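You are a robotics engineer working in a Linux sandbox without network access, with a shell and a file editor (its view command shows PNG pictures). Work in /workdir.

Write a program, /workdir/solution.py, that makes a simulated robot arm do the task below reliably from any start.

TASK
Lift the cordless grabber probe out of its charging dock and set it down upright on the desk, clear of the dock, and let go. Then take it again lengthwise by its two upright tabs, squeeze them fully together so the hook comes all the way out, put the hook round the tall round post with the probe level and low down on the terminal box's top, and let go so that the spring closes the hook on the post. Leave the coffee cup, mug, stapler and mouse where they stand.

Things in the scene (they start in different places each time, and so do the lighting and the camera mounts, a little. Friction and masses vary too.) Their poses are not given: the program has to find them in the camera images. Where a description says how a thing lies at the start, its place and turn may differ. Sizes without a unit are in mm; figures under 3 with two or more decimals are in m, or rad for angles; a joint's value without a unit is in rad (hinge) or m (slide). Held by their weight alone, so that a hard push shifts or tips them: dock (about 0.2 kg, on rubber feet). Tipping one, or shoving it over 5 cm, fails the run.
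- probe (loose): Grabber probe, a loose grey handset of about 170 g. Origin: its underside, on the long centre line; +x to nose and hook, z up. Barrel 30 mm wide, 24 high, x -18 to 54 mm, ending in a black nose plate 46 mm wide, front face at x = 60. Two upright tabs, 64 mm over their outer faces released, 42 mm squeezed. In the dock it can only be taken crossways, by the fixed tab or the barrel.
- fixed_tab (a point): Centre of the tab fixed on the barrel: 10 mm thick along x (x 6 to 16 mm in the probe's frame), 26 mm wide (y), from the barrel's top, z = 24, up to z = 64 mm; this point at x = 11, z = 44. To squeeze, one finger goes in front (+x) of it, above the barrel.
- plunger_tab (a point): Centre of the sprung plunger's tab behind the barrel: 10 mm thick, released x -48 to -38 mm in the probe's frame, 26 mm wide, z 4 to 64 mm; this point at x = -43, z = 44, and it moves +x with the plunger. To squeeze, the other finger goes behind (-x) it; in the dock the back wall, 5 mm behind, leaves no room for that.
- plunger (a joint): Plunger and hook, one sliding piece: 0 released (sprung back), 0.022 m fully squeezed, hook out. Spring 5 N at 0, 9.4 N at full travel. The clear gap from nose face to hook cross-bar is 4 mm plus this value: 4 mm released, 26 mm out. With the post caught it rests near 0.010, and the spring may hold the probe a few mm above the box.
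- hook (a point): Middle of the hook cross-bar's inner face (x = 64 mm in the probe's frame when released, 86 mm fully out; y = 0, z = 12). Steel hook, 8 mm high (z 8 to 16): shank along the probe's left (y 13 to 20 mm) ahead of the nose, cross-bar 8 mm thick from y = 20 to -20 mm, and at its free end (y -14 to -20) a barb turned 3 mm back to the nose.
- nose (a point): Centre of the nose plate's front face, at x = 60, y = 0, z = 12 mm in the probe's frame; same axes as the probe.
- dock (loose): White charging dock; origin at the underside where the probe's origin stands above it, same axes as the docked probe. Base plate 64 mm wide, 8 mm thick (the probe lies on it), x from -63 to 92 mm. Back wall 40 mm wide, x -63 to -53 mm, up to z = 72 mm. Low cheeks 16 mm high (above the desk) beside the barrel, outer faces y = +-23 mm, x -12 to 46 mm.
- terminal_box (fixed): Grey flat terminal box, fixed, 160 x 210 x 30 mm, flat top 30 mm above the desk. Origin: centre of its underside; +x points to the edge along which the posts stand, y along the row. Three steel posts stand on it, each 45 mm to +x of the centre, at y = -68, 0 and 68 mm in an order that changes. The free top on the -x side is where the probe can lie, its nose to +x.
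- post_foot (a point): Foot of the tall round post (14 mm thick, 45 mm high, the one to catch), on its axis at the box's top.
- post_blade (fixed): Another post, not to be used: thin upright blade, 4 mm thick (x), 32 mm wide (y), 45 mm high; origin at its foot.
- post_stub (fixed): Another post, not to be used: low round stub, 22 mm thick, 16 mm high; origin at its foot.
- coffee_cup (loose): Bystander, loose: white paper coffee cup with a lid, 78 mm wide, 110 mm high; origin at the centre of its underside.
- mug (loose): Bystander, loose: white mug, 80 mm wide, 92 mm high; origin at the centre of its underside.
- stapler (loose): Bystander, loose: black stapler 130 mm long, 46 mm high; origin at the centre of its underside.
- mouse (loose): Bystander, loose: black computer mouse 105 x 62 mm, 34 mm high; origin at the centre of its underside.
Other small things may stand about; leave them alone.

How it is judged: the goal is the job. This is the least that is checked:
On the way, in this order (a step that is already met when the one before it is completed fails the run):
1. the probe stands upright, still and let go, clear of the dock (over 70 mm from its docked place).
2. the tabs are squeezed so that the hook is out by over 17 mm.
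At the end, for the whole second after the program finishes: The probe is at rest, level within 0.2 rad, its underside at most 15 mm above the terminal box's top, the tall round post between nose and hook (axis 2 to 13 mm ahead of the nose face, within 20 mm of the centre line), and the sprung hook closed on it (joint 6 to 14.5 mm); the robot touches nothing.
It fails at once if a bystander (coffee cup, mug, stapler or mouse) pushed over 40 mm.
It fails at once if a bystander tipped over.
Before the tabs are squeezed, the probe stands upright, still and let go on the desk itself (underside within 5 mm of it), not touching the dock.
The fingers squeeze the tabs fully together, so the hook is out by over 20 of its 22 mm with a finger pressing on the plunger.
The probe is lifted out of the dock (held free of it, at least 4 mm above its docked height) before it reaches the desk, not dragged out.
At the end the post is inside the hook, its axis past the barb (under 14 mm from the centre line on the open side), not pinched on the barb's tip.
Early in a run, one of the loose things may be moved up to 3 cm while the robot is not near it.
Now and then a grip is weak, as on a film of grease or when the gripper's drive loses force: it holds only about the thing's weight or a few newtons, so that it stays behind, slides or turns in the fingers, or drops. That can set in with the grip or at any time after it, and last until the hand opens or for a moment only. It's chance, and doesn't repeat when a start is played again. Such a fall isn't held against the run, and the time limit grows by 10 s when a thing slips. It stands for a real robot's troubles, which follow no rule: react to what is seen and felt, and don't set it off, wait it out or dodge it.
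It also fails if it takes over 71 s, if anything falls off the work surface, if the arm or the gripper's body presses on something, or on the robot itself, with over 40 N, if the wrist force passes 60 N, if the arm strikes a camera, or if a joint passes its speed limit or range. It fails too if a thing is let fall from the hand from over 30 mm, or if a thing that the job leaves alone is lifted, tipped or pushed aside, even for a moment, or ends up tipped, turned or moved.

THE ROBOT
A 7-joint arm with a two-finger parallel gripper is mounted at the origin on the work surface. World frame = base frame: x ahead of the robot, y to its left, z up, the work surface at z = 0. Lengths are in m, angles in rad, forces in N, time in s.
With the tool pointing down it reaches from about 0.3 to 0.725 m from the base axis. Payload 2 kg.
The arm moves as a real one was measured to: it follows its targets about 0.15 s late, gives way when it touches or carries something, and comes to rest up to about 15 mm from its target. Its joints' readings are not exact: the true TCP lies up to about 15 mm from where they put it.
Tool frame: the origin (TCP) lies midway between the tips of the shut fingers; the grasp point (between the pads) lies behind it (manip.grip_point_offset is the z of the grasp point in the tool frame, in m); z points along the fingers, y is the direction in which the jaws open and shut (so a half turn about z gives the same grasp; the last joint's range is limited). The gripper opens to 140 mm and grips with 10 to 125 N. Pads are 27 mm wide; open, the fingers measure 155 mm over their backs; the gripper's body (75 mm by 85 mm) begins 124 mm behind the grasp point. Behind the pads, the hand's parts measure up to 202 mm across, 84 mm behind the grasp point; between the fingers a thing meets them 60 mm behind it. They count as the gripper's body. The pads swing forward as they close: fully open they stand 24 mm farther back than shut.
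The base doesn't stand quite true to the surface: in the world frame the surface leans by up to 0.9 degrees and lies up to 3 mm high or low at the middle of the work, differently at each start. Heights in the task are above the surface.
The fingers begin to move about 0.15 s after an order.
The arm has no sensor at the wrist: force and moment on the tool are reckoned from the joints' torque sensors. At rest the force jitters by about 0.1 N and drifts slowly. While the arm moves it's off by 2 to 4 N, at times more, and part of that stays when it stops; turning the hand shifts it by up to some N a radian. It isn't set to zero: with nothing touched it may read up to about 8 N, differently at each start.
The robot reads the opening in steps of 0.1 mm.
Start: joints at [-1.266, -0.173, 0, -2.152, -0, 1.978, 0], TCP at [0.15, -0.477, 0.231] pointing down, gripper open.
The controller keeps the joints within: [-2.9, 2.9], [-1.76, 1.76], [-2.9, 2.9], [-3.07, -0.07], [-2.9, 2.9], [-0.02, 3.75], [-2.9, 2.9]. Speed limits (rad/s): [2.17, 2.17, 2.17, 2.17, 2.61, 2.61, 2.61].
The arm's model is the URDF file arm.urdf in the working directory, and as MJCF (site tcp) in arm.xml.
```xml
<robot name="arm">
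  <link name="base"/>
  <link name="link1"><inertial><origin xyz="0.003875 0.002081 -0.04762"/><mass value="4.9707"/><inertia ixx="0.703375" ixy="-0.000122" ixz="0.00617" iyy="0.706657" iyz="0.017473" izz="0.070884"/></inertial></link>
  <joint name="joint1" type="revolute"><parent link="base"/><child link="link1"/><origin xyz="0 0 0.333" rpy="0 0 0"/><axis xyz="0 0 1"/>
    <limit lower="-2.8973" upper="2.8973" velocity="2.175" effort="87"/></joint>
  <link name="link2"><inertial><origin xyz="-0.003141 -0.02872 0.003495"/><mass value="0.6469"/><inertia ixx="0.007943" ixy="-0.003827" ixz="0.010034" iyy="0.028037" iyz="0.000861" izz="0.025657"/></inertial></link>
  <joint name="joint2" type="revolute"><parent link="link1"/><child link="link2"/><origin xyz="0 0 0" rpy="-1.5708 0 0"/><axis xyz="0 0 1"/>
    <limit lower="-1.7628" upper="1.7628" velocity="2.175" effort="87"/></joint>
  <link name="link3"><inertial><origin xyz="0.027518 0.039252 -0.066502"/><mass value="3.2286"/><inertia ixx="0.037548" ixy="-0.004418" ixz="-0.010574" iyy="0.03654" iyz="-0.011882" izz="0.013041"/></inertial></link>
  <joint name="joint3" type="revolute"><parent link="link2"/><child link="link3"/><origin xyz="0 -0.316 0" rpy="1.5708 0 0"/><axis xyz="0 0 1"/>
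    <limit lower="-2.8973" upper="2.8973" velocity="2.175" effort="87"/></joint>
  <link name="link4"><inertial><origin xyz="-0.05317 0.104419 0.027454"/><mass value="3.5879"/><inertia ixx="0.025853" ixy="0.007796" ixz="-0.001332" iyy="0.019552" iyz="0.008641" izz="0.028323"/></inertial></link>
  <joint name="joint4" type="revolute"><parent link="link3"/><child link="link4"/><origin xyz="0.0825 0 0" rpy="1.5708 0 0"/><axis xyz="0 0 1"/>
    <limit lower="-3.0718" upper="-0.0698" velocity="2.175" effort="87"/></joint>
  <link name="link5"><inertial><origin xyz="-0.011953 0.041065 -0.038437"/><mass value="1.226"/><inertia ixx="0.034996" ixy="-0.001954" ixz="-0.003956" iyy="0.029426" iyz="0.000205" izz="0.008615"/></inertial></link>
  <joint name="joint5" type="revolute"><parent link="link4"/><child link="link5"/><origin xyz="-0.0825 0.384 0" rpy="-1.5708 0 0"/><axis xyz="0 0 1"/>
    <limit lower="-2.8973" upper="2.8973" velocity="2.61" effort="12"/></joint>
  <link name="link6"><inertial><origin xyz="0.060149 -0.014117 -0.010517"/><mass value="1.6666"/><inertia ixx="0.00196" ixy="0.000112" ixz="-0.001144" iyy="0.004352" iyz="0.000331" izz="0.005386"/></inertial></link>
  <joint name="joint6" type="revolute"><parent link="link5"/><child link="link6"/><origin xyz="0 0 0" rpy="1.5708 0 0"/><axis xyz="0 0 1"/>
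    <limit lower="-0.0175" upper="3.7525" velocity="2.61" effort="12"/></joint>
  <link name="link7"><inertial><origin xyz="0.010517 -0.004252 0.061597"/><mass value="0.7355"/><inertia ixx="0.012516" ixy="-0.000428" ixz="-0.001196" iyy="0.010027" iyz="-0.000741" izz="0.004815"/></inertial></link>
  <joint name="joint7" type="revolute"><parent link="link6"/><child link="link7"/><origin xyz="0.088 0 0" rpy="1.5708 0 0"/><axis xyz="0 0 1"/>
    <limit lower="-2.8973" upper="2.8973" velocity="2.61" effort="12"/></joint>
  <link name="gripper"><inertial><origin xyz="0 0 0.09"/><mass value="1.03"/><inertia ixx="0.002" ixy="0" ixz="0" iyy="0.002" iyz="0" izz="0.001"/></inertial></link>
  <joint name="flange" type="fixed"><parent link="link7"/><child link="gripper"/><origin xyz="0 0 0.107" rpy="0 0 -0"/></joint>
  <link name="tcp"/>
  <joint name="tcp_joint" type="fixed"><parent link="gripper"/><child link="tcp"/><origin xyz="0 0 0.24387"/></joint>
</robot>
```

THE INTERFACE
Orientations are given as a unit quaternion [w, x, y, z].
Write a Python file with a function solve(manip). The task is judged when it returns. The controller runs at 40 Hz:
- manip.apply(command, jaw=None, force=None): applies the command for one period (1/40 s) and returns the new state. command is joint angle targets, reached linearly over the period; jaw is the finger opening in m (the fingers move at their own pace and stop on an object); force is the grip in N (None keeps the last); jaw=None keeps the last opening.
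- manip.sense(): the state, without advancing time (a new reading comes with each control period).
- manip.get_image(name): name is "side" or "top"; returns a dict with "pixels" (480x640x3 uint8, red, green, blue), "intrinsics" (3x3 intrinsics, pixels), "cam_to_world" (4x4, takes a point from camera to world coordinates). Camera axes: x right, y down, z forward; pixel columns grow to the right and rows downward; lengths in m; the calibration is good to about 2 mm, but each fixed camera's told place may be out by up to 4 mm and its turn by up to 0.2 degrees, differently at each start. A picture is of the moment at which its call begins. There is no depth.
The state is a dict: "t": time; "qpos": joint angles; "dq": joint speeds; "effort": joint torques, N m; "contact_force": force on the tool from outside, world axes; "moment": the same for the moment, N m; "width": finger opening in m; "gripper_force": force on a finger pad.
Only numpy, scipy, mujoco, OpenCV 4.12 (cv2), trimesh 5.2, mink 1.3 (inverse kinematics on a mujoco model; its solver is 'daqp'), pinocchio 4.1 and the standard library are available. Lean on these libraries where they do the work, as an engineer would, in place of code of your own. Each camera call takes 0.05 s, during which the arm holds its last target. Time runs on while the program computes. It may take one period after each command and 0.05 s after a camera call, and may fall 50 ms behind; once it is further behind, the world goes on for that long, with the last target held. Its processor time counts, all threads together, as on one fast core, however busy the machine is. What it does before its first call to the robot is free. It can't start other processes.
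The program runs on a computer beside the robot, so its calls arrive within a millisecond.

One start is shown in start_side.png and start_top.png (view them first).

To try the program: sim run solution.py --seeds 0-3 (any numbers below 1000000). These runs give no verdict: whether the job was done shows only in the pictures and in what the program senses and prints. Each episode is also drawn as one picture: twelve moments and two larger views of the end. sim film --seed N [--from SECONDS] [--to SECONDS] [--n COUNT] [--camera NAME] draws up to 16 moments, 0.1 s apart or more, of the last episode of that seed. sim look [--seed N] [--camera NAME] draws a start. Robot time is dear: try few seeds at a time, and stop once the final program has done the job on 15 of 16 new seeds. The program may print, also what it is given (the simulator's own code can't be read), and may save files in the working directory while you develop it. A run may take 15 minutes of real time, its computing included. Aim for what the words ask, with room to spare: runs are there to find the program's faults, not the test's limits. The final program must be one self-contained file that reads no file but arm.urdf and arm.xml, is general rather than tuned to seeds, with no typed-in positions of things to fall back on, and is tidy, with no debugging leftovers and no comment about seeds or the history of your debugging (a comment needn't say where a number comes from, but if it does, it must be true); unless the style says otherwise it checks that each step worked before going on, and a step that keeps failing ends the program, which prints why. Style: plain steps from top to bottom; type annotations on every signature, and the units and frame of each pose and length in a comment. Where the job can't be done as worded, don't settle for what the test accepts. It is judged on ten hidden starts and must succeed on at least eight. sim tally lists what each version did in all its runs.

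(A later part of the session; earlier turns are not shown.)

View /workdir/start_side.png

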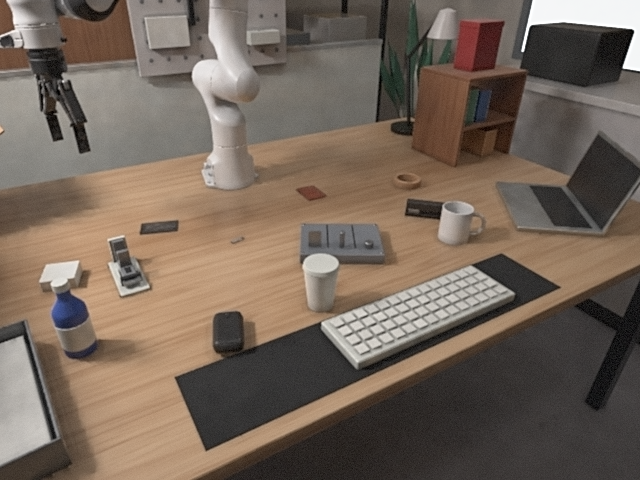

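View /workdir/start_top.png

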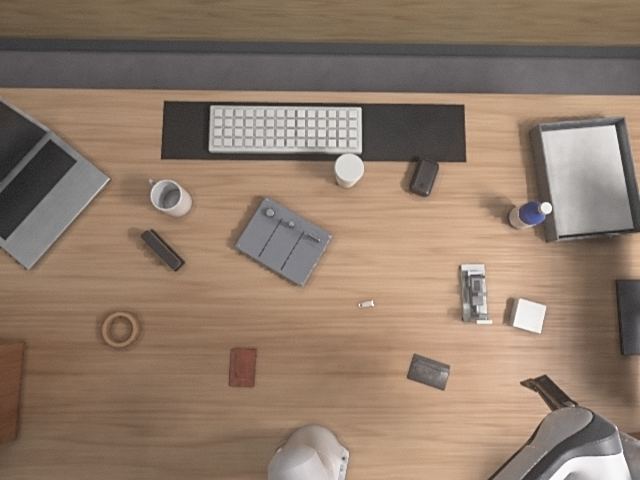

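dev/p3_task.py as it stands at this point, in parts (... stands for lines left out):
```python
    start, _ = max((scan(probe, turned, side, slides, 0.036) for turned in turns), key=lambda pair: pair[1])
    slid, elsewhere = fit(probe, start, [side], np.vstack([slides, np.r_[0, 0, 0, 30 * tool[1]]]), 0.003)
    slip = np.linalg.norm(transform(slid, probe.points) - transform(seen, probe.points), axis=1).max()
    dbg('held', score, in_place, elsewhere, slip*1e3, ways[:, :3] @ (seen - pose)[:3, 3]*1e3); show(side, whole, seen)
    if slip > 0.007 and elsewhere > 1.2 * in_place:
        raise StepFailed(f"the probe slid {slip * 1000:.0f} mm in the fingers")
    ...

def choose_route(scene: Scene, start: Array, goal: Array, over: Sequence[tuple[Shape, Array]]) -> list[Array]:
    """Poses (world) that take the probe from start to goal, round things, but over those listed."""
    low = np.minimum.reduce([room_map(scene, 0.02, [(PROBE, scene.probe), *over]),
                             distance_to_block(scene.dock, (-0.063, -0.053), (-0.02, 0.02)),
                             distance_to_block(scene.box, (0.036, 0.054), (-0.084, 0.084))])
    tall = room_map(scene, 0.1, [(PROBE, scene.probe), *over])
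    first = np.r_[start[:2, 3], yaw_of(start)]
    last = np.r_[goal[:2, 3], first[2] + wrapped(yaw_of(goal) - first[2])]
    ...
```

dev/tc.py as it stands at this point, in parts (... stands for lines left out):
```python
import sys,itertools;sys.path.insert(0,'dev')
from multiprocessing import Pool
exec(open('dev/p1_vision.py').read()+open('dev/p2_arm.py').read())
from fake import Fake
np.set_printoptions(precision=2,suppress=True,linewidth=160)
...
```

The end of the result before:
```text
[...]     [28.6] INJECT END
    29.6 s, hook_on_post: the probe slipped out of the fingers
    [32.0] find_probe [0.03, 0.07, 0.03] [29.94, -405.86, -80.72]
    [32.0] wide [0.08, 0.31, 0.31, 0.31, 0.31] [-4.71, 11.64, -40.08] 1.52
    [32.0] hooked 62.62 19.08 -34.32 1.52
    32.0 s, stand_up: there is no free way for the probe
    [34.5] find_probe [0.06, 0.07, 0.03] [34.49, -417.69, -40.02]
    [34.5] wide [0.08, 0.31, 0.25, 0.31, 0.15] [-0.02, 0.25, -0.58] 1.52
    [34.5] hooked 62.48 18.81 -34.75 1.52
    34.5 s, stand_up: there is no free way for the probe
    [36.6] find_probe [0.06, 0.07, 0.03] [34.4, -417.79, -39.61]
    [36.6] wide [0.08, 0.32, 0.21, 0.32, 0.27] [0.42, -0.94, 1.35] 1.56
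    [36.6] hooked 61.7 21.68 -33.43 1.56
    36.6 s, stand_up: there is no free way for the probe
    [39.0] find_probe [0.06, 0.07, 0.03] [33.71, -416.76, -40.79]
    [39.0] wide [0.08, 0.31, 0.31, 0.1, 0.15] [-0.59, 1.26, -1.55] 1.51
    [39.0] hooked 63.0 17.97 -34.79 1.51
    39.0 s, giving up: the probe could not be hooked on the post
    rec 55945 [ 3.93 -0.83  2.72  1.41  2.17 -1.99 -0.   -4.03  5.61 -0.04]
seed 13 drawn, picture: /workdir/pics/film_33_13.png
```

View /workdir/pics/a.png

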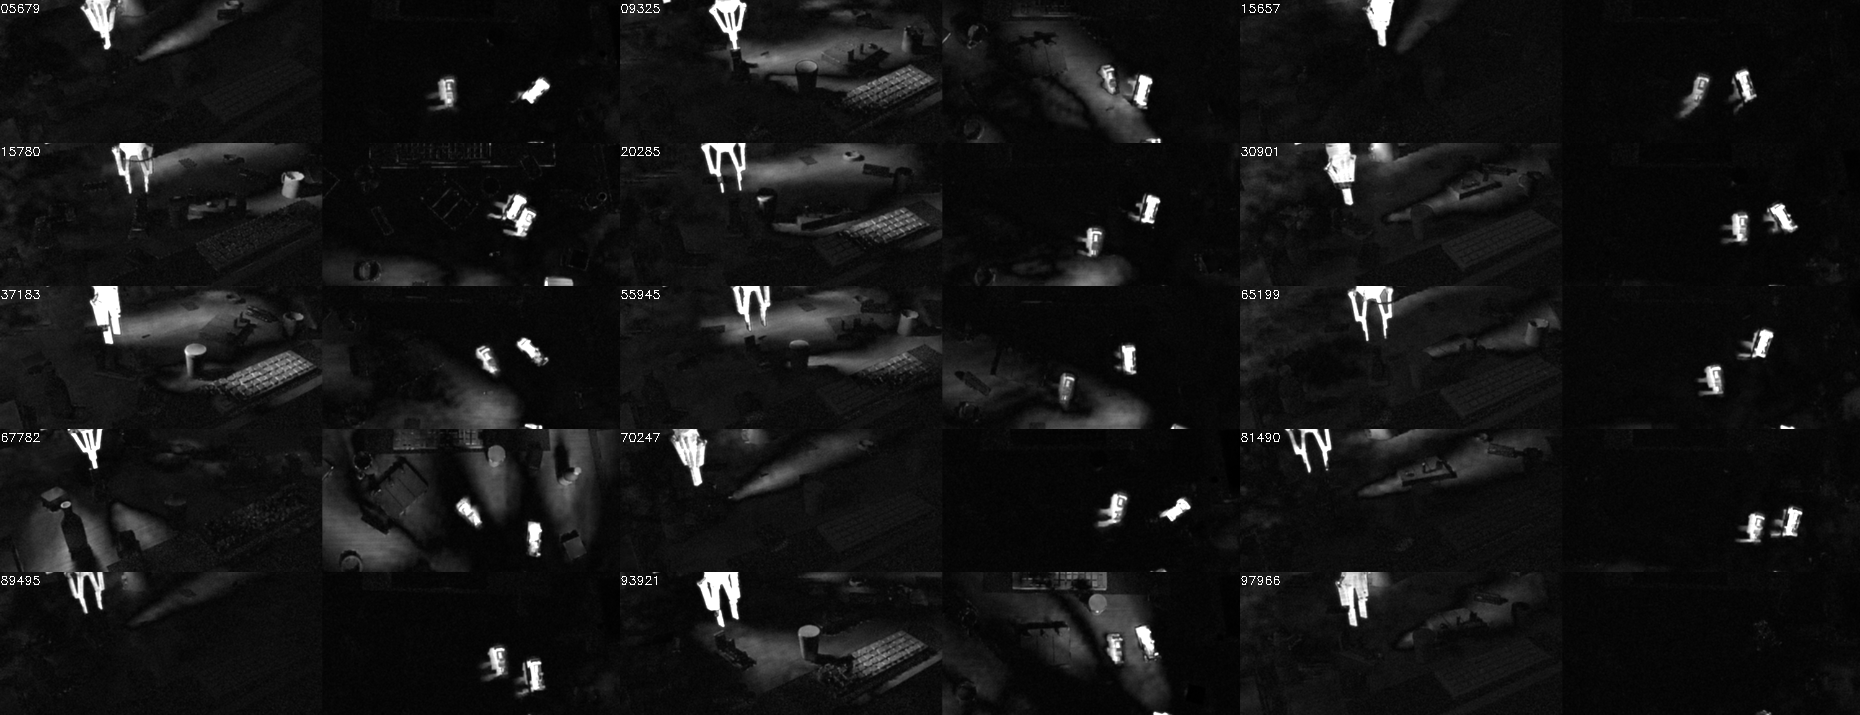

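```bash
cd /workdir; python3 - <<'E'
def sub(s,a,b):
    assert a in s, a
    return s.replace(a,b)
s=open('dev/p3_task.py').read()
s=sub(s,'''    low = np.minimum.reduce([room_map(scene, 0.02, [(PROBE, scene.probe), *over]),
                             distance_to_block(scene.dock, (-0.063, -0.053), (-0.02, 0.02)),
                             distance_to_block(scene.box, (0.036, 0.054), (-0.084, 0.084))])
''','''    back_wall = distance_to_block(scene.dock, (-0.063, -0.053), (-0.02, 0.02))
    low = np.minimum(room_map(scene, 0.02, [(PROBE, scene.probe), *over]), back_wall)
    if goal[2, 3] < scene.post[2, 3] + 0.05:  # below the posts' tops
        low = np.minimum(low, distance_to_block(scene.box, (0.036, 0.054), (-0.084, 0.084)))
''')
open('dev/p3_task.py','w').write(s)
E
sh dev/build.sh; sh dev/inj.sh d 13 2 6.2 0.4 0.072; sh dev/inj.sh f 15 1 1.15 0.25 0.030
cp dev/full.py dev/inj_m.py; cat >> dev/inj_m.py <<'E'
_fs=find_scene
def find_scene(arm):
    s=_fs(arm);s.dock=shifted(s.dock,[.022,-.02,0]);s.probe=shifted(s.probe,[.022,-.02,0]);return s
E
sim run dev/inj_m.py --seeds 16-16 | grep -v -e route
```

```text
seed 13: stopped at 71.00 s: out of time (71.0 s, 3.15 s of it while the program computed)
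  peaks (forces smoothed over 0.04 s; joint_speed as a share of its limit): {'wrist_N': 17.73, 'joint_speed': 0.8}
  printed:
    [4.5] feel the fixed tab True 1.42
    [7.8] held 0.3 0.31 0.31 3.84 [-0.93, -1.47]
    [15.0] find_probe [0.34, 0.07, 0.03] [-2.95, -3.78, -0.62]
    [19.0] feel the fixed tab True 1.18
    [22.9] held 0.38 0.41 0.41 2.85 [0.59, -0.12]
    [25.9] feel the post True 0.24
    [27.1] feel the box's top True 0.46
    [28.3] held 0.35 0.39 0.39 1.64 [0.53, -0.77]
    [28.6] INJECT END
    30.9 s, hook_on_post: the hook came down on the post
    [33.3] find_probe [0.02, 0.07, 0.03] [29.21, -405.14, -74.82]
    [33.3] wide [0.08, 0.3, 0.27, 0.27, 0.26] [-4.42, 13.02, -35.38] 1.53
    [33.3] hooked 64.01 20.25 -28.74 1.53
    38.7 s, stand_up: the hand ran into something
    [41.7] find_probe [0.05, 0.07, 0.02] [33.2, -418.2, -39.58]
    [41.7] wide [0.08, 0.28, 0.28, 0.28, 0.24] [-0.3, -0.41, 0.36] 1.53
    [41.7] hooked 64.64 20.61 -27.44 1.53
    [57.7] find_probe [0.25, 0.07, 0.03] [4.42, -2.49, 0.27]
    [57.7] wide [0.3, 0.36, 0.36, 0.36, 0.17] [10.05, -3.72, 5.94] 0.07
    [57.7] hooked 90.99 143.15 22.75 0.07
    [62.5] feel the fixed tab True -2.9
    [66.5] held 0.39 0.4 0.4 2.68 [0.86, -1.63]
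    [69.4] feel the post True -0.77
    [70.5] feel the box's top True 3.83
    rec 55945 [ 7.91 -2.93 -0.27  1.05 -0.21 -6.92 -0.   -2.1   4.69 -3.01]
seed 13 drawn, picture: /workdir/pics/film_34_13.png
seed 15: ran (36.12 s, 0.89 s of it while the program computed)
  peaks (forces smoothed over 0.04 s; joint_speed as a share of its limit): {'wrist_N': 6.45, 'joint_speed': 0.63}
  printed:
    [4.3] feel the fixed tab True 1.62
    [7.6] held 0.29 0.31 0.31 1.73 [0.33, -1.19]
    [8.4] INJECT END
    9.6 s, move_to_desk: the probe slipped out of the fingers
    [12.4] find_probe [0.05, 0.06, 0.01] [-39.49, -144.14, -30.19]
    [12.4] wide [0.07, 0.41, 0.41, 0.41, 0.41] [-15.58, -26.1, -36.23] 0.05
    [16.7] feel the fixed tab True 1.2
    [20.5] held 0.39 0.42 0.42 2.2 [1.35, -1.57]
    [24.2] feel the post True -0.22
    [25.3] feel the box's top True 1.77
    [26.5] held 0.41 0.41 0.41 2.3 [1.55, 0.65]
    [29.9] feel the post in the hook True 0.01
    [31.0] feel the box's top beside the post True 0.36
    [32.0] pressed 54.1
    [34.7] find_probe [0.28, 0.06, 0.31] [-1.93, -0.55, -1.12]
    [34.7] hooked 67.44 -0.91 0.93 0.0
    34.7 s: the probe is hooked on the post
    rec 37027 [ 4.02  2.23  4.73 -2.21  0.27 -3.48  0.   -1.33  8.14 -5.89]
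seed 15 drawn, picture: /workdir/pics/film_35_15.png
seed 16: ran (42.68 s, 1.38 s of it while the program computed)
  peaks (forces smoothed over 0.04 s; joint_speed as a share of its limit): {'wrist_N': 7.26, 'joint_speed': 0.63}
  printed:
    [0.0] fingers 0.53 [-1.63, -8.12]
    [2.7] fingers 0.63 [4.37, 1.37]
    [2.7] unmoved 0.05 0.43 [-22.29, 20.09, 0.0]
    2.7 s, move_to_desk: the probe has been moved
    [5.0] find_probe [0.08, 0.35, 0.02] [-22.38, 19.89, -3.19]
    [7.7] fingers 0.63 [-0.21, 0.44]
    [7.7] unmoved 0.43 0.43 [0.22, 0.48, 0.0]
    [9.0] feel the fixed tab True 6.03
    [12.3] held 0.23 0.24 0.24 1.6 [-2.64, 0.07]
    [18.8] find_probe [0.37, 0.06, 0.02] [1.39, -2.48, 2.05]
    [21.1] fingers 0.63 [3.4, 1.06]
    [21.1] unmoved 0.34 0.34 [-0.1, -0.3, 0.0]
    [22.6] feel the fixed tab True -0.83
    [26.4] held 0.33 0.34 0.35 7.54 [3.37, 0.22]
    [29.5] feel the post True -0.01
    [30.7] feel the box's top True -0.11
    [31.9] held 0.3 0.29 0.29 2.59 [1.82, 2.66]
    [35.4] feel the post in the hook True -0.46
    [36.5] feel the box's top beside the post True 0.31
    [37.5] pressed 54.1
    [40.1] find_probe [0.23, 0.06, 0.28] [-0.12, -1.38, 0.14]
    [40.1] wide [0.34, 0.23, 0.23, 0.12, 0.12] [-0.12, -1.38, 0.14] 0.0
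    [40.1] hooked 66.59 -2.14 -0.3 0.0
    40.1 s: the probe is hooked on the post
    rec 58145 [ 1.48  4.74  0.59 -1.11  0.47  1.66 -0.   -8.44  8.42 -6.07]
seed 16 drawn, picture: /workdir/pics/film_36_16.png
1 run
```

```bash
cd /workdir; python3 - <<'E'
import re
def sub(s,a,b):
    assert a in s, a
    return s.replace(a,b)
s=open('dev/p1_vision.py').read()
s=sub(s,'''    return max((fit(DOCKED, pose, [top], ON_PLANE, 0.005) for pose in guesses), key=lambda found: found[1])''','''    return best_of(fit(DOCKED, pose, [top], ON_PLANE, 0.005) for pose in guesses)''')
s=sub(s,'''    return max((fit(BOX, pose, [top], ON_PLANE, 0.005) for pose in guesses), key=lambda found: found[1])''','''    return best_of(fit(BOX, pose, [top], ON_PLANE, 0.005) for pose in guesses)''')
s=sub(s,'''def fit(''','''def best_of(found: Iterable[tuple[Array, float]]) -> tuple[Array, float]:
    """Of some poses (world) with their matches, the pair that matches best."""
    return max(found, key=itemgetter(1))


def fit(''')
s=sub(s,"from typing import Any, Callable, Sequence","from operator import itemgetter\nfrom typing import Any, Callable, Iterable, Sequence")
s=sub(s,"at each of some similar poses;","at each of some similar poses (world);")
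s=sub(s,"The best pose near the given one,","The best pose (world) near the given one,")
s=sub(s,"The best pose on a grid within","The best pose (world) on a grid within")
s=sub(s,"From a pose fitted in the top view: the true pose, and the top camera's shift (m, world).","From a pose fitted in the top view: the pose at its true depth, and the top camera's shift (m, world).")
s=sub(s,"Edge points the view can see (m, own frame) and the features to expect at each.","Edge points (m, own frame) that show with the thing at the pose (world), and their expected features.")
s=sub(s,'''        scaled = (view.projection @ poses).astype(np.float32) @ np.c_[points, np.ones(len(points))].T.astype(np.float32)
''','''        scaled = np.float32(view.projection @ poses) @ np.float32(np.c_[points, np.ones(len(points))].T)
''')
s=sub(s,"DOCK_PARTS = [","# Bounds in mm, in each thing's own frame.\nDOCK_PARTS = [")
s=sub(s,"SLIDE = np.eye(6)[[0, 1]]  # ways a pose may be varied, as rows for nudged(), of like effect per m","# Ways in which a pose may be varied: rows for nudged(), scaled so that each moves the edges about as far.\nSLIDE = np.eye(6)[[0, 1]]")
open('dev/p1_vision.py','w').write(s)

s=open('dev/p2_arm.py').read()
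s=sub(s,"JOINT_STIFFNESS = np","# Model of the drives: springs and dampers at the joints and at the flange, and dry friction.\nJOINT_STIFFNESS = np")
s=s.replace("self.slip","self.lean")
s=sub(s,"        self.speed, self.lean, self.trim = np.zeros(7), np.zeros(7), SAG.copy()\n","        self.speed = np.zeros(7)  # rad/s, planned\n        self.lean = np.zeros(7)  # share of each joint's friction that is being made up for, -1 to 1\n        self.trim = SAG.copy()  # N m, learnt steady torque\n")
s=s.replace("        lean = Rotation","        tilt = Rotation").replace("norm(lean)","norm(tilt)").replace("np.r_[shift, lean]","np.r_[shift, tilt]")
s=sub(s,'''        of, index = (mujoco.mj_jacBody, self.model.body("gripper").id) if body else (mujoco.mj_jacSite, 0)
        of(self.model, self.kinematics.data, matrix[:3], matrix[3:], index)
''','''        if flange:
            mujoco.mj_jacBody(self.model, self.kinematics.data, matrix[:3], matrix[3:], self.model.body("gripper").id)
        else:
            mujoco.mj_jacSite(self.model, self.kinematics.data, matrix[:3], matrix[3:], self.model.site("tcp").id)
''').replace("body: bool","flange: bool").replace("of the TCP, or of the flange if body, per joint speed","of the TCP, or of the flange, per joint speed at the joint angles (rad)").replace("body=True","flange=True")
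open('dev/p2_arm.py','w').write(s)

s=open('dev/p3_task.py').read()
s=sub(s,'''    order = max(POSTS, key=lambda names: sum(fit(POSTS[names], box, [view], SLIDE, 0.0005)[1] for view in (top, side)))
''','''    matches = {order: sum(fit(posts, box, [view], SLIDE, 0.0005)[1] for view in (top, side))
               for order, posts in POSTS.items()}
    order = max(matches, key=matches.get)
''')
s=s.replace("max(found, key=lambda pair: pair[1])","best_of(found)")
s=sub(s,"sorted(starts, key=lambda pair: -pair[1])[:4]","sorted(starts, key=itemgetter(1))[-4:]")
s=sub(s,"max((scan(probe, turned, side, slides, 0.036) for turned in turns), key=lambda pair: pair[1])","best_of(scan(probe, turned, side, slides, 0.036) for turned in turns)")
s=sub(s,"def look_again(arm: Arm, scene: Scene, next_grip: Array)","def look_again(arm: Arm, scene: Scene)")
s=sub(s,"already turned for the next grip (probe frame), and","already turned for the lengthwise grip, and")
s=sub(s,"best_turn(arm, next_grip,","best_turn(arm, LENGTHWISE,");s=s.replace("look_again(arm, scene, LENGTHWISE)","look_again(arm, scene)")
s=sub(s,'''    scene.probe = find_probe(scene, scene.probe)
''','''    scene.probe = find_probe(scene, scene.probe)
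    if is_docked(scene):
        scene.dock, _ = fit(DOCKED, scene.dock, [scene.top, scene.side], ON_PLANE, 0.001)
        scene.probe = scene.dock @ IN_DOCK
''')
s=s.replace("dock @ pose_at(z=0.008)","dock @ IN_DOCK")
s=sub(s,"transform(np.linalg.inv(scene.dock), scene.probe[:3, 3]) - 0.008 * UP) < 0.005","(scene.probe - scene.dock @ IN_DOCK)[:3, 3]) < 0.006")
# gather the grips with the other poses
a=s.index("# Grips: poses");b=s.index("def best_turn");grips=s[a:b].rstrip()+"\n";s=s[:a]+s[b:]
s=sub(s,"hides nothing\n","hides nothing\nIN_DOCK = pose_at(z=0.008)  # pose of the docked probe in the dock frame\n\n"+grips)
s=sub(s,"# Grips: poses of the TCP in the probe frame.","# Grips: poses of the TCP in the probe frame (m).")
s=sub(s,"def choose_spot(scene: Scene, lean: float = 0.0) -> Array:\n    \"\"\"A pose (world) on bare desk on the way to the post, with room for a hand leaning out to y = lean (m).","def choose_spot(scene: Scene, lean: float = 0.0) -> Array:\n    \"\"\"A pose (world) on bare desk towards the post, with room for the hand out to y = lean (m, probe frame).")
s=sub(s,"    # Values of x: the post in the middle of the open hook, against the cross-bar's front, and short of it.","    # Values of x (m): the post in the middle of the open hook, against the cross-bar, just and well ahead of it.")
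s=sub(s,"    # Values of z: the hook","    # Values of z (m): the hook")
s=sub(s,"    lifted = probe @ pose_at(x=-SQUEEZE[0, 3])\n","    # Carry the probe low, unless it starts on the box, where the posts may be in the way (poses in the world).\n    lifted = probe @ pose_at(x=-SQUEEZE[0, 3])\n")
s=sub(s,"# clear of the dock's cheeks and back wall","# world: clear of the dock's cheeks and back wall")
s=sub(s,"# shut fingertips on top of the fixed tab","# probe frame: shut fingertips on top of the fixed tab")
s=sub(s,'''f"the tabs sprang to {pressed * 1000:.0f} mm, which is not the post's doing"''','''f"the tabs sprang to {pressed * 1000:.0f} mm, so the hook did not close on the post"''')
s=sub(s,"# with the post caught, the tabs stop 54 mm wide instead of 64","# m; with the post caught, the tabs stop 54 mm wide instead of 64")
s=sub(s,'''    ways = across_sight(side, pose[:3, 3])
    seen, score = fit(whole''','''    # Fit fingers and probe as one, then see whether the probe alone fits better slid or turned in the hand.
    ways = across_sight(side, pose[:3, 3])
    seen, score = fit(whole''').replace("    seen, score = fit(whole","    seen, _ = fit(whole").replace("dbg('held', score,","dbg('held',")
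a=s.index("def is_hooked")
s=s[:a]+'''def is_hooked(scene: Scene) -> bool:
    """Whether the probe lies level on the box with the post in its hook."""
    x, y, z = transform(np.linalg.inv(scene.probe), scene.post[:3, 3])  # m, the post's foot in the probe frame
    print(f"post seen {x * 1000 - 60:.1f} mm ahead of the nose and {y * 1000:.1f} mm to its left, "
          f"probe {-z * 1000:.1f} mm above the box")
    return bool(tilt_of(scene.probe) < 0.2 and 0.061 < x < 0.074 and abs(y) < 0.011 and abs(z) < 0.012)


# ---------------------------------------------------------------- the job

ARM_MODEL = mujoco.MjModel.from_xml_path("arm.xml")
TRIES = 4


def attempt(step: Callable[[Arm, Scene], None], arm: Arm, scene: Scene) -> bool:
    """Run a step, then look at what came of it; whether it ran to its end.

    A probe that is not level is put right instead.
    """
    if tilt_of(scene.probe) > 0.15:
        step = stand_up if tilt_of(scene.probe) > 0.7 else move_to_desk
    try:
        step(arm, scene)
        finished = True
    except StepFailed as failure:
        print(f"{arm.state['t']:.1f} s, {step.__name__}: {failure}")
        finished = False
    try:
        look_again(arm, scene)
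    except StepFailed as failure:
        print(f"{arm.state['t']:.1f} s, looking once more: {failure}")
        look_again(arm, scene)
    return finished


def solve(manip: Any) -> None:
    """Do the job, or print why it could not be done."""
    arm = Arm(manip, ARM_MODEL)
    try:
        # 1. Find the things, and see how far off the arm's readings are.
        scene = find_scene(arm)
        sight_fingers(arm, scene.side, 0.024)

        # 2. Lift the probe out of the dock and stand it on the desk.
        for _ in range(TRIES):
            if attempt(move_to_desk, arm, scene) and stands_clear(scene):
                break
        else:
            raise StepFailed("the probe could not be set down on the desk")
        print(f"{arm.state['t']:.1f} s: the probe stands on the desk, "
              f"{np.linalg.norm((scene.probe - scene.dock)[:2, 3]) * 1000:.0f} mm from the dock")

        # 3. Squeeze the tabs and hook the probe on the tall round post.
        for _ in range(TRIES):
            attempt(hook_on_post, arm, scene)
            if is_hooked(scene):
                break
        else:
            raise StepFailed("the probe could not be hooked on the post")
        print(f"{arm.state['t']:.1f} s: the probe is hooked on the post")
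    except StepFailed as failure:
        print(f"{arm.state['t']:.1f} s, giving up: {failure}")
'''
open('dev/p3_task.py','w').write(s)
E
sh dev/build.sh; grep -n -e lambda -e 'dbg' -e 'show(' solution.py; awk 'length>120{print FNR": "length}' solution.py; wc -l solution.py; sed -n '/^# -* the arm/,$p' solution.py | head -c 29000
```

```text
628: 121
1080 solution.py
# ---------------------------------------------------------------- the arm

PERIOD = 1 / 40  # s
LAG = 3  # periods before the drives act on a target
# Model of the drives: springs and dampers at the joints and at the flange, and dry friction.
JOINT_STIFFNESS = np.array([40.0, 30, 50, 25, 35, 25, 10])  # N m/rad
JOINT_DAMPING = np.array([4.0, 6, 5, 5, 3, 2, 1])  # N m s/rad
FLANGE_STIFFNESS = np.repeat([750.0, 15.0], 3)  # N/m, N m/rad
FLANGE_DAMPING = np.repeat([37.0, 2.0], 3)  # N s/m, N m s/rad
FRICTION = np.array([0.6, 1.2, 0.35, 0.75, 0.7, 0.75, 0.38])  # N m
SAG = np.array([0, -1.5, 0, 1.0, 0, 0, 0])  # N m, torque the drives need just to stand still
TOP_SPEED = 1.8  # rad/s, for any joint
GRIP_FORCE = 50.0  # N


class Arm:
    """Moves the TCP along straight lines, making up for the drives' friction and softness."""

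    def __init__(self, manip: Any, model: mujoco.MjModel) -> None:
        self.manip, self.model = manip, model
        self.kinematics = mink.Configuration(model)
        self.reach = mink.FrameTask("tcp", "site", position_cost=1.0, orientation_cost=0.5, lm_damping=1e-3)
        self.elbow = mink.PostureTask(model, cost=[0, 0, 0.02, 0, 0, 0, 0])
        self.elbow.set_target(np.zeros(7))
        self.limits = [mink.ConfigurationLimit(model, min_distance_from_limits=0.1)]
        self.state = manip.sense()
        self.plan = deque([self.state["qpos"].copy()] * (LAG + 1), maxlen=LAG + 1)  # rad, latest last
        self.forces = deque([self.state["contact_force"]] * 6, maxlen=6)  # N, world
        self.speed = np.zeros(7)  # rad/s, planned
        self.lean = np.zeros(7)  # share of each joint's friction that is being made up for, -1 to 1
        self.trim = SAG.copy()  # N m, learnt steady torque
        self.jaw = 0.14  # m, ordered opening
        self.held = 0.0  # m, opening at which the probe was gripped; 0 with an empty hand
        self.forget_corrections()

    def forget_corrections(self) -> None:
        """Reset what the readings are off by: seven joint angles (rad), then the base's place (m, world)."""
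        self.error = np.zeros(10)
        self.doubt = np.diag(np.r_[np.full(7, 0.006), np.full(3, 0.004)] ** 2)

    def tcp_at(self, joints: Array) -> Array:
        """True pose of the TCP (world) when the joints read so (rad)."""
        self.kinematics.update(joints + self.error[:7])
        return shifted(self.kinematics.get_transform_frame_to_world("tcp", "site").as_matrix(), self.error[7:])

    @property
    def tcp(self) -> Array:
        """Pose of the TCP now (world)."""
        return self.tcp_at(self.state["qpos"])

    @property
    def force(self) -> Array:
        """Smoothed force on the tool (N, world), not set to zero."""
        return np.mean(self.forces, axis=0)

    def jacobian(self, joints: Array, flange: bool = False) -> Array:
        """World velocity and spin of the TCP, or of the flange, per joint speed at the joint angles (rad)."""
        self.kinematics.update(joints)
        matrix = np.zeros((6, 7))
        if flange:
            mujoco.mj_jacBody(self.model, self.kinematics.data, matrix[:3], matrix[3:], self.model.body("gripper").id)
        else:
            mujoco.mj_jacSite(self.model, self.kinematics.data, matrix[:3], matrix[3:], self.model.site("tcp").id)
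        return matrix

    def correct(self, axes: Array, offsets: Array, noise: float) -> None:
        """Kalman update: the TCP was found offsets (m) away along the axes (world), to within noise (m)."""
        effect = axes @ np.c_[self.jacobian(self.state["qpos"])[:3], np.eye(3)]
        spread = effect @ self.doubt @ effect.T + noise ** 2 * np.eye(len(axes))
        gain = self.doubt @ effect.T @ np.linalg.inv(spread)
        self.error += gain @ offsets
        self.doubt -= gain @ effect @ self.doubt

    def joints_for(self, tcp: Array, start: Array) -> Array:
        """Joint readings (rad) near start that put the TCP at the pose (world)."""
        self.reach.set_target(mink.SE3.from_matrix(shifted(tcp, -self.error[7:])))
        self.kinematics.update(start + self.error[:7])
        for _ in range(2):
            step = mink.solve_ik(self.kinematics, [self.reach, self.elbow], 1.0, "daqp", 1e-5, limits=self.limits)
            self.kinematics.integrate_inplace(step, 1.0)
        return self.kinematics.q - self.error[:7]

    def step(self, joints: Array, firm: bool = True) -> None:
        """Aim for the joint angles (rad) for one period; unless firm, give way to what is touched."""
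        speed = (joints - self.plan[-1]) / PERIOD
        behind = self.plan[0] - self.state["qpos"]
        jacobian = self.jacobian(joints, flange=True)
        stiffness = jacobian.T * FLANGE_STIFFNESS @ jacobian + np.diag(JOINT_STIFFNESS)
        damping = jacobian.T * FLANGE_DAMPING @ jacobian + np.diag(JOINT_DAMPING)
        inertia = np.zeros(7)
        mujoco.mj_makeM(self.model, self.kinematics.data)
        mujoco.mj_mulM(self.model, self.kinematics.data, inertia, np.clip((speed - self.speed) / PERIOD, -4, 4))

        # Lean on each joint's friction in the direction the joint has to go.
        pull = np.sign(behind) * np.maximum(abs(behind) - 0.0003, 0) * firm
        self.lean = np.clip(self.lean + (speed + 5 * pull) * PERIOD / 0.0003, -1, 1)
        self.trim += 0.7 * PERIOD * stiffness @ np.clip(pull, -0.01, 0.01)
        torque = inertia + damping @ speed + 0.85 * FRICTION * self.lean + self.trim
        target = joints + 0.25 * pull + np.linalg.solve(stiffness, torque)

        self.plan.append(joints)
        self.speed = speed
        self.state = self.manip.apply(np.clip(target, *self.model.jnt_range.T), self.jaw, GRIP_FORCE)
        self.forces.append(self.state["contact_force"])

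    def wait(self, seconds: float, firm: bool = False) -> None:
        """Hold still."""
        for _ in range(round(seconds / PERIOD)):
            self.step(self.plan[-1], firm)

    def settle(self, tolerance: float = 0.001) -> None:
        """Wait, for up to 0.7 s, until the TCP rests within tolerance (m) of its aim."""
        aim = self.tcp_at(self.plan[-1])
        self.wait(LAG * PERIOD, firm=True)
        for _ in range(25):
            self.step(self.plan[-1])
            if np.linalg.norm((self.tcp - aim)[:3, 3]) < tolerance and abs(self.state["dq"]).max() < 0.02:
                return

    @property
    def holding(self) -> bool:
        """Whether the probe is still between the fingers."""
        return self.held > 0 and self.state["width"] > self.held - 0.004

    def move(self, goal: Array, speed: float = 0.4) -> None:
        """Take the TCP straight to the goal (world) at a mean speed of at most speed (m/s)."""
        start = self.tcp_at(self.plan[-1])
        # Turn about the vertical the way round that keeps the last joint within its range.
        spin = bearing_of(goal) - bearing_of(start) - twist_of(goal) + twist_of(start)
        tilt = Rotation.from_matrix((pose_at(yaw=-spin) @ goal)[:3, :3] @ start[:3, :3].T).as_rotvec()
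        shift = (goal - start)[:3, 3]
        distance, angle = np.linalg.norm(shift), abs(twist_of(goal) - twist_of(start)) + np.linalg.norm(tilt)
        sweep = distance / min(np.linalg.norm(pose[:2, 3]) for pose in (start, goal))
        seconds = max(0.35, distance / speed, 2.5 * distance ** 0.5, max(angle, sweep) / 0.85, angle ** 0.5)
        u = np.linspace(0, 1, int(seconds / PERIOD) + 1)[1:]
        force, pad_force = self.force, self.state["gripper_force"]
        for share in u ** 3 * (10 - 15 * u + 6 * u * u):
            pose = nudged(start, share * np.r_[shift, tilt][None])[0]
            pose[:3, :3] = pose_at(yaw=share * spin)[:3, :3] @ pose[:3, :3]
            joints = self.joints_for(pose, self.plan[-1])
            periods = int(abs(joints - self.plan[-1]).max() / (TOP_SPEED * PERIOD)) + 1
            for between in np.linspace(self.plan[-1], joints, periods + 1)[1:]:
                self.step(between)
            if self.held and not self.holding:
                raise StepFailed("the probe slipped out of the fingers")
            fingers_hit = not self.held and self.state["gripper_force"] > pad_force + 3
            if fingers_hit or np.linalg.norm(self.force - force) > 16:
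                self.give_way()
                raise StepFailed("the hand ran into something")

    def give_way(self) -> None:
        """Stop pressing: aim for where the arm is."""
        self.plan.extend([self.state["qpos"].copy()] * (LAG + 1))
        self.speed, self.lean = np.zeros(7), np.zeros(7)

    def touch(self, direction: Array, travel: float, tip: Array = np.zeros(3), speed: float = 0.025) -> bool:
        """Creep along the direction (world) at speed (m/s); whether something was met within travel (m).

        tip is the point that does the touching (m, tool frame). Losing the probe also ends the move.
        """
        start, force, trim = self.tcp_at(self.plan[-1]), self.force, self.trim.copy()
        for count, gone in enumerate(np.arange(0, travel, speed * PERIOD)):
            self.step(self.joints_for(shifted(start, gone * direction), self.plan[-1]))
            behind = direction @ transform(self.tcp_at(self.plan[0]) - self.tcp, tip)
            resisted = direction @ (force - self.force)
            fingers_felt = not self.held and self.state["gripper_force"] > 0.5
            held_back = count > 8 and (behind > 0.006 or (behind > 0.003 and resisted > 3))
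            if fingers_felt or held_back or resisted > 9 or (self.held and not self.holding):
                self.give_way()
                self.trim = trim
                self.wait(2 * LAG * PERIOD)
                return True
        return False

    def set_jaw(self, width: float, speed: float) -> float:
        """Move the fingers to width (m) at speed (m/s); the widest opening (m) at which they were pressed."""
        start, pressed = self.state["width"], 0.0
        ramp = np.linspace(start, width, int(abs(width - start) / speed / PERIOD) + 2)
        for self.jaw in (*ramp, *[width] * 9):
            self.wait(PERIOD)
            if self.state["gripper_force"] > 2:
                pressed = max(pressed, self.state["width"])
        return pressed

    def grip(self, width: float) -> None:
        """Close the fingers gently on something that should stop them at width (m)."""
        opening = self.jaw
        for _ in range(2):
            self.set_jaw(width - 0.006, 0.06)
            self.jaw = 0.0
            self.wait(0.15)
            found, force = self.state["width"], self.state["gripper_force"]
            if -0.004 < found - width < 0.003 and force > GRIP_FORCE / 2:
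                self.held = found
                return
            print(f"{self.state['t']:.1f} s: poor grip, {found * 1000:.1f} mm with {force:.0f} N")
            self.set_jaw(opening, 0.08)
        raise StepFailed("the fingers get no firm grip")

    def release(self) -> float:
        """Open the fingers gently until clear of the probe; the opening (m) at which it stopped pressing."""
        self.held = 0.0
        return self.set_jaw(0.078 if self.state["width"] > 0.034 else 0.052, 0.05)


# ---------------------------------------------------------------- finding things

UP = np.array([0.0, 0.0, 1.0])
TOOL_DOWN = np.diag([1.0, -1.0, -1.0, 1.0])
LOOKOUT = np.array([0.23, -0.24, 0.23])  # m, world: TCP place from which the arm hides nothing
IN_DOCK = pose_at(z=0.008)  # pose of the docked probe in the dock frame

# Grips: poses of the TCP in the probe frame (m).
CROSSWAYS = pose_at(x=0.011, z=0.031) @ TOOL_DOWN  # on the fixed tab's narrow sides
LENGTHWISE = pose_at(x=-0.016, z=0.031, yaw=np.pi / 2) @ TOOL_DOWN  # midway between the released tabs
SQUEEZE = pose_at(x=0.011, z=0.003)  # how far the grip travels in the probe frame as the tabs close
HOOK_OUT = 0.043  # m, the widest opening at which the tabs count as squeezed


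@dataclass
class Scene:
    """What the cameras showed when the arm was last out of the way. Poses are in the world frame."""
    top: View
    side: View
    top_shift: Array  # m, world: makes the top camera agree with the side camera
    dock: Array
    box: Array
    probe: Array
    lane: float  # m, y of the tall round post in the box frame

    @property
    def post(self) -> Array:
        """Foot of the tall round post, with the box's axes (world)."""
        return self.box @ pose_at(0.045, self.lane, 0.03)

    @property
    def desk_height(self) -> float:
        """Mean z of the desk (m, world)."""
        return (self.dock[2, 3] + self.box[2, 3]) / 2


def photograph(arm: Arm, camera: str, shift: Array = np.zeros(3), frames: int = 1) -> View:
    """The mean of some pictures from a camera whose told place is off by shift (m, world)."""
    images = [arm.manip.get_image(camera) for _ in range(frames)]
    return View({**images[0], "pixels": np.mean([image["pixels"] for image in images], axis=0)}, shift)


def find_scene(arm: Arm) -> Scene:
    """Find the dock, the box and the tall round post."""
    top, side = photograph(arm, "top", frames=2), photograph(arm, "side", frames=3)
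    (dock, dock_match), (box, box_match) = find_dock(top), find_box(top)
    if min(dock_match, box_match) < 0.3:
        raise StepFailed("the dock or the terminal box is not to be seen")
    (dock, dock_shift), (box, box_shift) = triangulate(DOCKED, dock, top, side), triangulate(BOX, box, top, side)
    shift = (dock_shift + box_shift) / 2
    top = photograph(arm, "top", shift, frames=2)
    matches = {order: sum(fit(posts, box, [view], SLIDE, 0.0005)[1] for view in (top, side))
               for order, posts in POSTS.items()}
    order = max(matches, key=matches.get)
    return Scene(top, side, shift, dock, box, dock @ IN_DOCK, 0.068 * (order.index("tall") - 1))


def find_probe(scene: Scene, guess: Array) -> Array:
    """Pose of the probe (world), which was let go or lost at about the guess (world)."""
    views = [scene.top, scene.side]
    on_box = np.all(abs(transform(np.linalg.inv(scene.box), guess[:3, 3])[:2]) < [0.09, 0.115])
    shape = PROBE_OFF_WOOD if on_box else PROBE
    likely = [(shape, levelled(guess)), (PROBE_OFF_WOOD, scene.dock @ IN_DOCK),
              (PROBE_HOOKED, scene.post @ pose_at(x=-0.067))]
    found = [fit(kind, pose, views, UPRIGHT, 0.002) for kind, pose in likely]
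    pose, score = best_of(found)
    if score < 0.3:  # Search round about, for a probe that stands or lies on either side.
        starts = []
        for floor in {scene.desk_height, scene.post[2, 3] if on_box else scene.desk_height}:
            for roll, rise in ((0.0, 0.0), (1.6, 0.017), (-1.6, 0.017)):
                starts += [scan(shape, pose_at(*guess[:2, 3], floor + rise, yaw) @ rolled(roll), scene.top, SLIDE, 0.081)
                           for yaw in yaw_of(guess) + np.linspace(-0.75, 0.75, 11)]
        starts = sorted(starts, key=itemgetter(1))[-4:]
        found = [(pose, 1.2 * score)] + [fit(shape, start, views, ANY_WAY, 0.005) for start, _ in starts]
        pose, score = best_of(found)
    if score < 0.17:
        raise StepFailed("the probe is not to be seen")
    return pose


def look_again(arm: Arm, scene: Scene) -> None:
    """Take the arm out of the way, already turned for the lengthwise grip, and update the scene."""
    twist = twist_of(scene.probe @ best_turn(arm, LENGTHWISE, scene.probe, scene.post))
    lookout = pose_at(*LOOKOUT, bearing_of(pose_at(*LOOKOUT)) - twist) @ TOOL_DOWN
    arm.move(shifted(arm.tcp, UP * max(0.17 - arm.tcp[2, 3], 0)))
    arm.move(lookout)
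    arm.wait(0.1)
    scene.top, scene.side = photograph(arm, "top", scene.top_shift), photograph(arm, "side")
    start, _ = scan(DOCK, scene.dock, scene.top, SLIDE, 0.045)
    scene.dock, _ = fit(DOCK, start, [scene.top, scene.side], ON_PLANE, 0.003)
    scene.probe = find_probe(scene, scene.probe)
    if is_docked(scene):
        scene.dock, _ = fit(DOCKED, scene.dock, [scene.top, scene.side], ON_PLANE, 0.001)
        scene.probe = scene.dock @ IN_DOCK


def across_sight(view: View, point: Array) -> Array:
    """Two ways of shifting a pose that are square to the line of sight to the point (m, world)."""
    return np.c_[np.linalg.svd([point - view.eye])[2][1:], np.zeros((2, 3))]


def sight_fingers(arm: Arm, side: View, reach: float) -> None:
    """Correct the arm's readings by where the side view shows its fingertips, within reach (m)."""
    pads, tcp = Shape(pad_parts(arm.state["width"] * 1000), 0.002), arm.tcp
    ways = across_sight(side, tcp[:3, 3])
    seen, score = fit(pads, scan(pads, tcp, side, ways, reach)[0], [side], ways, 0.0015)
    if score < 0.25:
        raise StepFailed("the fingers are not to be seen")
    arm.correct(ways[:, :3], ways[:, :3] @ (seen - tcp)[:3, 3], 0.0007)


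def check_unmoved(shape: Shape, pose: Array, side: View) -> None:
    """Fail if the side view shows the thing away from its pose (world)."""
    _, here = fit(shape, pose, [side], SLIDE, 0.0005)
    best, there = fit(shape, scan(shape, pose, side, SLIDE, 0.039)[0], [side], ON_PLANE, 0.003)
    if there > 1.15 * here and np.linalg.norm((best - pose)[:3, 3]) > 0.004:
        raise StepFailed("the probe has been moved")


def sight_held_probe(arm: Arm, grip: Array, out: float) -> None:
    """Fail unless the probe, hook out by `out` (mm), still hangs at the grip (probe frame)."""
    side = photograph(arm, "side", frames=2)
    pads = pad_parts(arm.state["width"] * 1000)
    for part in pads:
        part.mesh.apply_transform(grip)
    whole = Shape(probe_parts(out) + pads)
    for part in pads:
        part.weight = 0
    probe, pose = Shape(probe_parts(out) + pads), arm.tcp @ np.linalg.inv(grip)

    # Fit fingers and probe as one, then see whether the probe alone fits better slid or turned in the hand.
    ways = across_sight(side, pose[:3, 3])
    seen, _ = fit(whole, scan(whole, pose, side, ways, 0.006)[0], [side], ways, 0.0015)
    _, in_place = fit(probe, seen, [side], ways, 0.001)
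    tool = arm.tcp[:3, :3].T
    slides = np.array([np.r_[tool[0], 0, 0, 0], np.r_[tool[2], 0, 0, 0]])
    turns = nudged(seen, np.outer([0, -0.3, 0.3], np.r_[0, 0, 0, tool[1]]))
    start, _ = best_of(scan(probe, turned, side, slides, 0.036) for turned in turns)
    slid, elsewhere = fit(probe, start, [side], np.vstack([slides, np.r_[0, 0, 0, 30 * tool[1]]]), 0.003)
    slip = np.linalg.norm(transform(slid, probe.points) - transform(seen, probe.points), axis=1).max()
    if slip > 0.007 and elsewhere > 1.2 * in_place:
        raise StepFailed(f"the probe slid {slip * 1000:.0f} mm in the fingers")
    arm.correct(ways[:, :3], ways[:, :3] @ (seen - pose)[:3, 3], 0.001)


# ---------------------------------------------------------------- choosing places and routes

RIM = np.array([(x, side * y) for side in (-1, 1) for x, y in  # the probe from above (m, probe frame)
                ((-48, 0), (-48, 13), (-18, 15), (8, 20), (32, 20), (57, 23), (94, 20))]) / 1000


def distance_to(mask: Array) -> Array:
    """Map over DESK of the distance (m) to the nearest cell set in the mask."""
    return cv2.distanceTransform(np.uint8(~mask), cv2.DIST_L2, 5) * CELL


def distance_to_block(pose: Array, x: Sequence[float], y: Sequence[float]) -> Array:
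    """Map over DESK of the distance (m) to a rectangle with the given bounds (m, the pose's frame)."""
    local = (DESK - pose[:2, 3]) @ pose[:2, :2]
    return np.linalg.norm(local - np.clip(local, [x[0], y[0]], [x[1], y[1]]), axis=2).astype(np.float32)


def room_map(scene: Scene, height: float, ignored: Sequence[tuple[Shape, Array]]) -> Array:
    """Map over DESK of the distance (m) to things at that height (m above the desk), bar those ignored."""
    cells = np.dstack([DESK, np.full(DESK.shape[:2], scene.desk_height + height)])
    things = 1 - scene.top.wood
    for shape, pose in ignored:
        hull = cv2.convexHull(scene.top.project(transform(pose, shape.points)).round().astype(np.int32))
        cv2.fillConvexPoly(things, hull, 0)
        cv2.polylines(things, [hull], True, 0, 6)
    taken = sample(things, scene.top.project(cells)) > 0.6
    if height:  # Wood seen behind a point from the side rules it out; low down, trust that only for small things.
        bulky = cv2.morphologyEx(np.uint8(taken), cv2.MORPH_OPEN, np.ones((5, 5))) > 0
        taken &= (clutter(scene.side, scene.desk_height + height) > 0.3) | (bulky & (height < 0.05))
    return distance_to(taken)


def room_at(room: Array, places: Array, points: Array) -> Array:
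    """Least room (m) over the probe's points (m, probe frame) at each place (x, y, yaw in the world)."""
    flat = places.reshape(-1, 3).astype(np.float32)
    corners = (flat[:, :1] + 1j * flat[:, 1:2]) + np.exp(1j * flat[:, 2:]) * (points[:, 0] + 1j * points[:, 1])
    cells = np.dstack([corners.imag - DESK[0, 0, 1], corners.real - DESK[0, 0, 0]]) / CELL
    return sample(room, cells).min(1).reshape(places.shape[:-1])


def reachable_places(yaw: float, step: int) -> Array:
    """Places (x, y, yaw in the world) at every step-th map cell in easy reach and in plain view."""
    cells = DESK[::step, ::step].reshape(-1, 2)
    cells = cells[(cells[:, 0] > 0.34) & (np.linalg.norm(cells, axis=1) < 0.66)]
    return np.c_[cells, np.full(len(cells), yaw)]


def choose_spot(scene: Scene, lean: float = 0.0) -> Array:
    """A pose (world) on bare desk towards the post, with room for the hand out to y = lean (m, probe frame)."""
    places, probe = reachable_places(yaw_of(scene.box), 2), [(PROBE, scene.probe)]
    bare = room_at(room_map(scene, 0, probe), places, RIM)
    tall = room_at(room_map(scene, 0.09, probe), places, np.array([[0, 0], [0, lean]]))
    in_view = room_at(distance_to(clutter(scene.side, scene.desk_height + 0.01) > 0.6), places, RIM)
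    from_dock, to_box = (np.linalg.norm(places[:, :2] - pose[:2, 3], axis=1)
                         for pose in (scene.dock, scene.post @ pose_at(x=-0.12)))
    cost = (from_dock + to_box + 10 * np.maximum(0.05 - bare, 0) + 10 * np.maximum(0.13 - tall, 0)
            + 10 * np.maximum(0.012 - in_view, 0))
    cost[(bare < 0.025) | (tall < 0.09) | (from_dock < 0.11)] = np.inf
    if np.isinf(cost.min()):
        raise StepFailed("there is no free place on the desk")
    x, y, yaw = places[cost.argmin()]
    return pose_at(x, y, scene.desk_height, yaw)


def choose_route(scene: Scene, start: Array, goal: Array, over: Sequence[tuple[Shape, Array]]) -> list[Array]:
    """Poses (world) that take the probe from start to goal, round things, but over those listed."""
    back_wall = distance_to_block(scene.dock, (-0.063, -0.053), (-0.02, 0.02))
    low = np.minimum(room_map(scene, 0.02, [(PROBE, scene.probe), *over]), back_wall)
    if goal[2, 3] < scene.post[2, 3] + 0.05:  # below the posts' tops
        low = np.minimum(low, distance_to_block(scene.box, (0.036, 0.054), (-0.084, 0.084)))
    tall = room_map(scene, 0.1, [(PROBE, scene.probe), *over])
    first = np.r_[start[:2, 3], yaw_of(start)]
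    last = np.r_[goal[:2, 3], first[2] + wrapped(yaw_of(goal) - first[2])]

    # Each candidate has four corners: the start, perhaps a step aside, perhaps a detour, and the goal.
    detours, candidates = reachable_places(0, 8), []
    for aside in (0.0, -0.05, 0.05):
        second = first + np.r_[aside * start[:2, 1], 0]
        before, after = (np.linalg.norm(detours[:, :2] - end[:2], axis=1) for end in (second, last))
        detours[:, 2] = first[2] + (last[2] - first[2]) * before / (before + after)
        candidates += [(first, second, third, last) for third in (second, *detours)]
    corners = np.array(candidates)
    lengths = np.linalg.norm(np.diff(corners[..., :2], axis=1), axis=2)
    paths = np.linspace(corners[:, :-1], corners[:, 1:], 20)
    room = np.array([room_at(low, places, RIM) for places in paths])
    headroom = np.array([room_at(tall, places, np.zeros((1, 2))) for places in paths])
    crowding = np.maximum(1 - room / 0.045, 0) ** 2 + np.maximum(1 - headroom / 0.11, 0) ** 2
    cost = (lengths * (1 + 8 * crowding.mean(0)) + 0.08 * (lengths > 0)).sum(1)
    tightest = room.min((0, 2))
    cost += 100 * np.maximum(0.015 - tightest, 0)
    best = cost.argmin()
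    if tightest[best] < 0.3 * min(room[0, 0, 0], room[-1, 0, -1], 0.015):
        raise StepFailed("there is no free way for the probe")
    return [pose_at(x, y, goal[2, 3], yaw) for x, y, yaw in corners[best, 1:][lengths[best] > 0]]


# ---------------------------------------------------------------- handling the probe

def best_turn(arm: Arm, grip: Array, start: Array, goal: Array) -> Array:
    """The grip (probe frame) or its half turn, whichever suits the last joint between two poses (world)."""
    def cost(candidate: Array) -> float:
        first = twist_of(start @ candidate)
        last = first + bearing_of(goal) - bearing_of(start) - wrapped(yaw_of(goal) - yaw_of(start))
        return abs(first - twist_of(arm.tcp)) + 20 * max(abs(first) - 2.2, abs(last) - 2.2, 0)
    return min((grip, grip @ pose_at(yaw=np.pi)), key=cost)


def feel_for(arm: Arm, what: str, direction: Array, tcp: Array, slack: float, tip: Array = np.zeros(3)) -> None:
    """Touch a thing with the tip (m, tool frame) and correct the readings by where it was met.

    Going along the direction (world), the TCP should be stopped within slack (m) of the pose (world).
    """
    met = arm.touch(direction, direction @ (tcp - arm.tcp)[:3, 3] + slack + 0.006, tip)
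    offset = direction @ transform(tcp - arm.tcp, tip)
    if not met or abs(offset) > slack:
        raise StepFailed(f"{what} was not felt where it should be")
    arm.correct(direction[None], np.array([offset]), 0.0005)


def is_docked(scene: Scene) -> bool:
    """Whether the probe lies in the dock."""
    return bool(np.linalg.norm((scene.probe - scene.dock @ IN_DOCK)[:3, 3]) < 0.006)


def put_down(arm: Arm, scene: Scene, grip: Array) -> None:
    """Lower the probe, held at the grip (probe frame), until it is borne, and let go."""
    if arm.holding:
        height = (arm.tcp @ np.linalg.inv(grip))[2, 3] - scene.desk_height
        arm.touch(-UP, height + 0.02, speed=0.03)
    if arm.held:
        scene.probe = arm.tcp @ np.linalg.inv(grip)
        arm.release()


def approach(arm: Arm, tcp: Array, jaw: float) -> View:
    """Come down from above to the TCP pose (world), open by jaw (m); sight the fingers in a new side view."""
    arm.jaw = jaw
    arm.move(shifted(tcp, UP * max(0.21 - tcp[2, 3], 0)))
    arm.move(tcp)
    arm.settle(0.002)
    side = photograph(arm, "side")
    arm.doubt[7:, 7:] += np.eye(3) * 0.003 ** 2
    sight_fingers(arm, side, 0.024)
    return side


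def take(arm: Arm, scene: Scene, grip: Array, width: float) -> None:
    """Come down on the probe and grip it at the grip (probe frame), where it ends up width (m) wide."""
    on_tab = grip.copy()  # probe frame: shut fingertips on top of the fixed tab
    on_tab[:3, 3] = 0.011, 0, 0.064

    def over(pose: Array, height: float) -> Array:
        """A TCP pose in the probe frame raised by height (m) and taken to the world frame."""
        return scene.probe @ pose_at(z=height) @ pose

    # Stop high enough for the side camera to see the fingertips clear of the dock.
    side = approach(arm, over(on_tab, 0.07), jaw=0.05)
    check_unmoved(*((DOCKED, scene.dock) if is_docked(scene) else (PROBE, scene.probe)), side)

    # One camera cannot tell how far away the fingers are; touching the tab's top settles that.
    arm.jaw = 0.0
    try:
        arm.move(over(on_tab, 0.016))
        feel_for(arm, "the fixed tab", -scene.probe[:3, 2], over(on_tab, 0), 0.014)
    except StepFailed:
        arm.forget_corrections()
        raise
    arm.move(over(on_tab, 0.01))
    arm.jaw = 0.06 if width < 0.03 else 0.086
    arm.move(over(grip, 0.043))
    arm.wait(0.15, firm=True)
    arm.move(over(grip, 0), 0.08)
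    arm.settle()
    arm.grip(width)


def move_to_desk(arm: Arm, scene: Scene) -> None:
    """Lift the probe from where it lies and set it down on a free place on the desk."""
    spot = choose_spot(scene)
    grip = best_turn(arm, CROSSWAYS, scene.probe, spot)
    lifted = levelled(scene.probe) @ pose_at(x=0.01, z=0.026)  # world: clear of the dock's cheeks and back wall
    route = choose_route(scene, lifted, pose_at(*spot[:2, 3], lifted[2, 3], yaw_of(spot)), [(DOCK, scene.dock)])
    try:
        take(arm, scene, grip, 0.026)
        arm.move(lifted @ grip, 0.05)
        arm.settle(0.003)
        sight_held_probe(arm, grip, 0)
        for pose in route:
            arm.move(pose @ grip, 0.2)
        arm.settle(0.003)
    finally:
        put_down(arm, scene, grip)


def stand_up(arm: Arm, scene: Scene) -> None:
    """Take a probe that has fallen on its side by the fixed tab's faces and stand it on the desk."""
    if abs(scene.probe[2, 1]) < 0.8:
        raise StepFailed("the probe lies neither upright nor on its side")
    upper = np.sign(scene.probe[2, 1])  # the side (of y, probe frame) that faces up
    spot = choose_spot(scene, 0.1 * upper)

    # The
```

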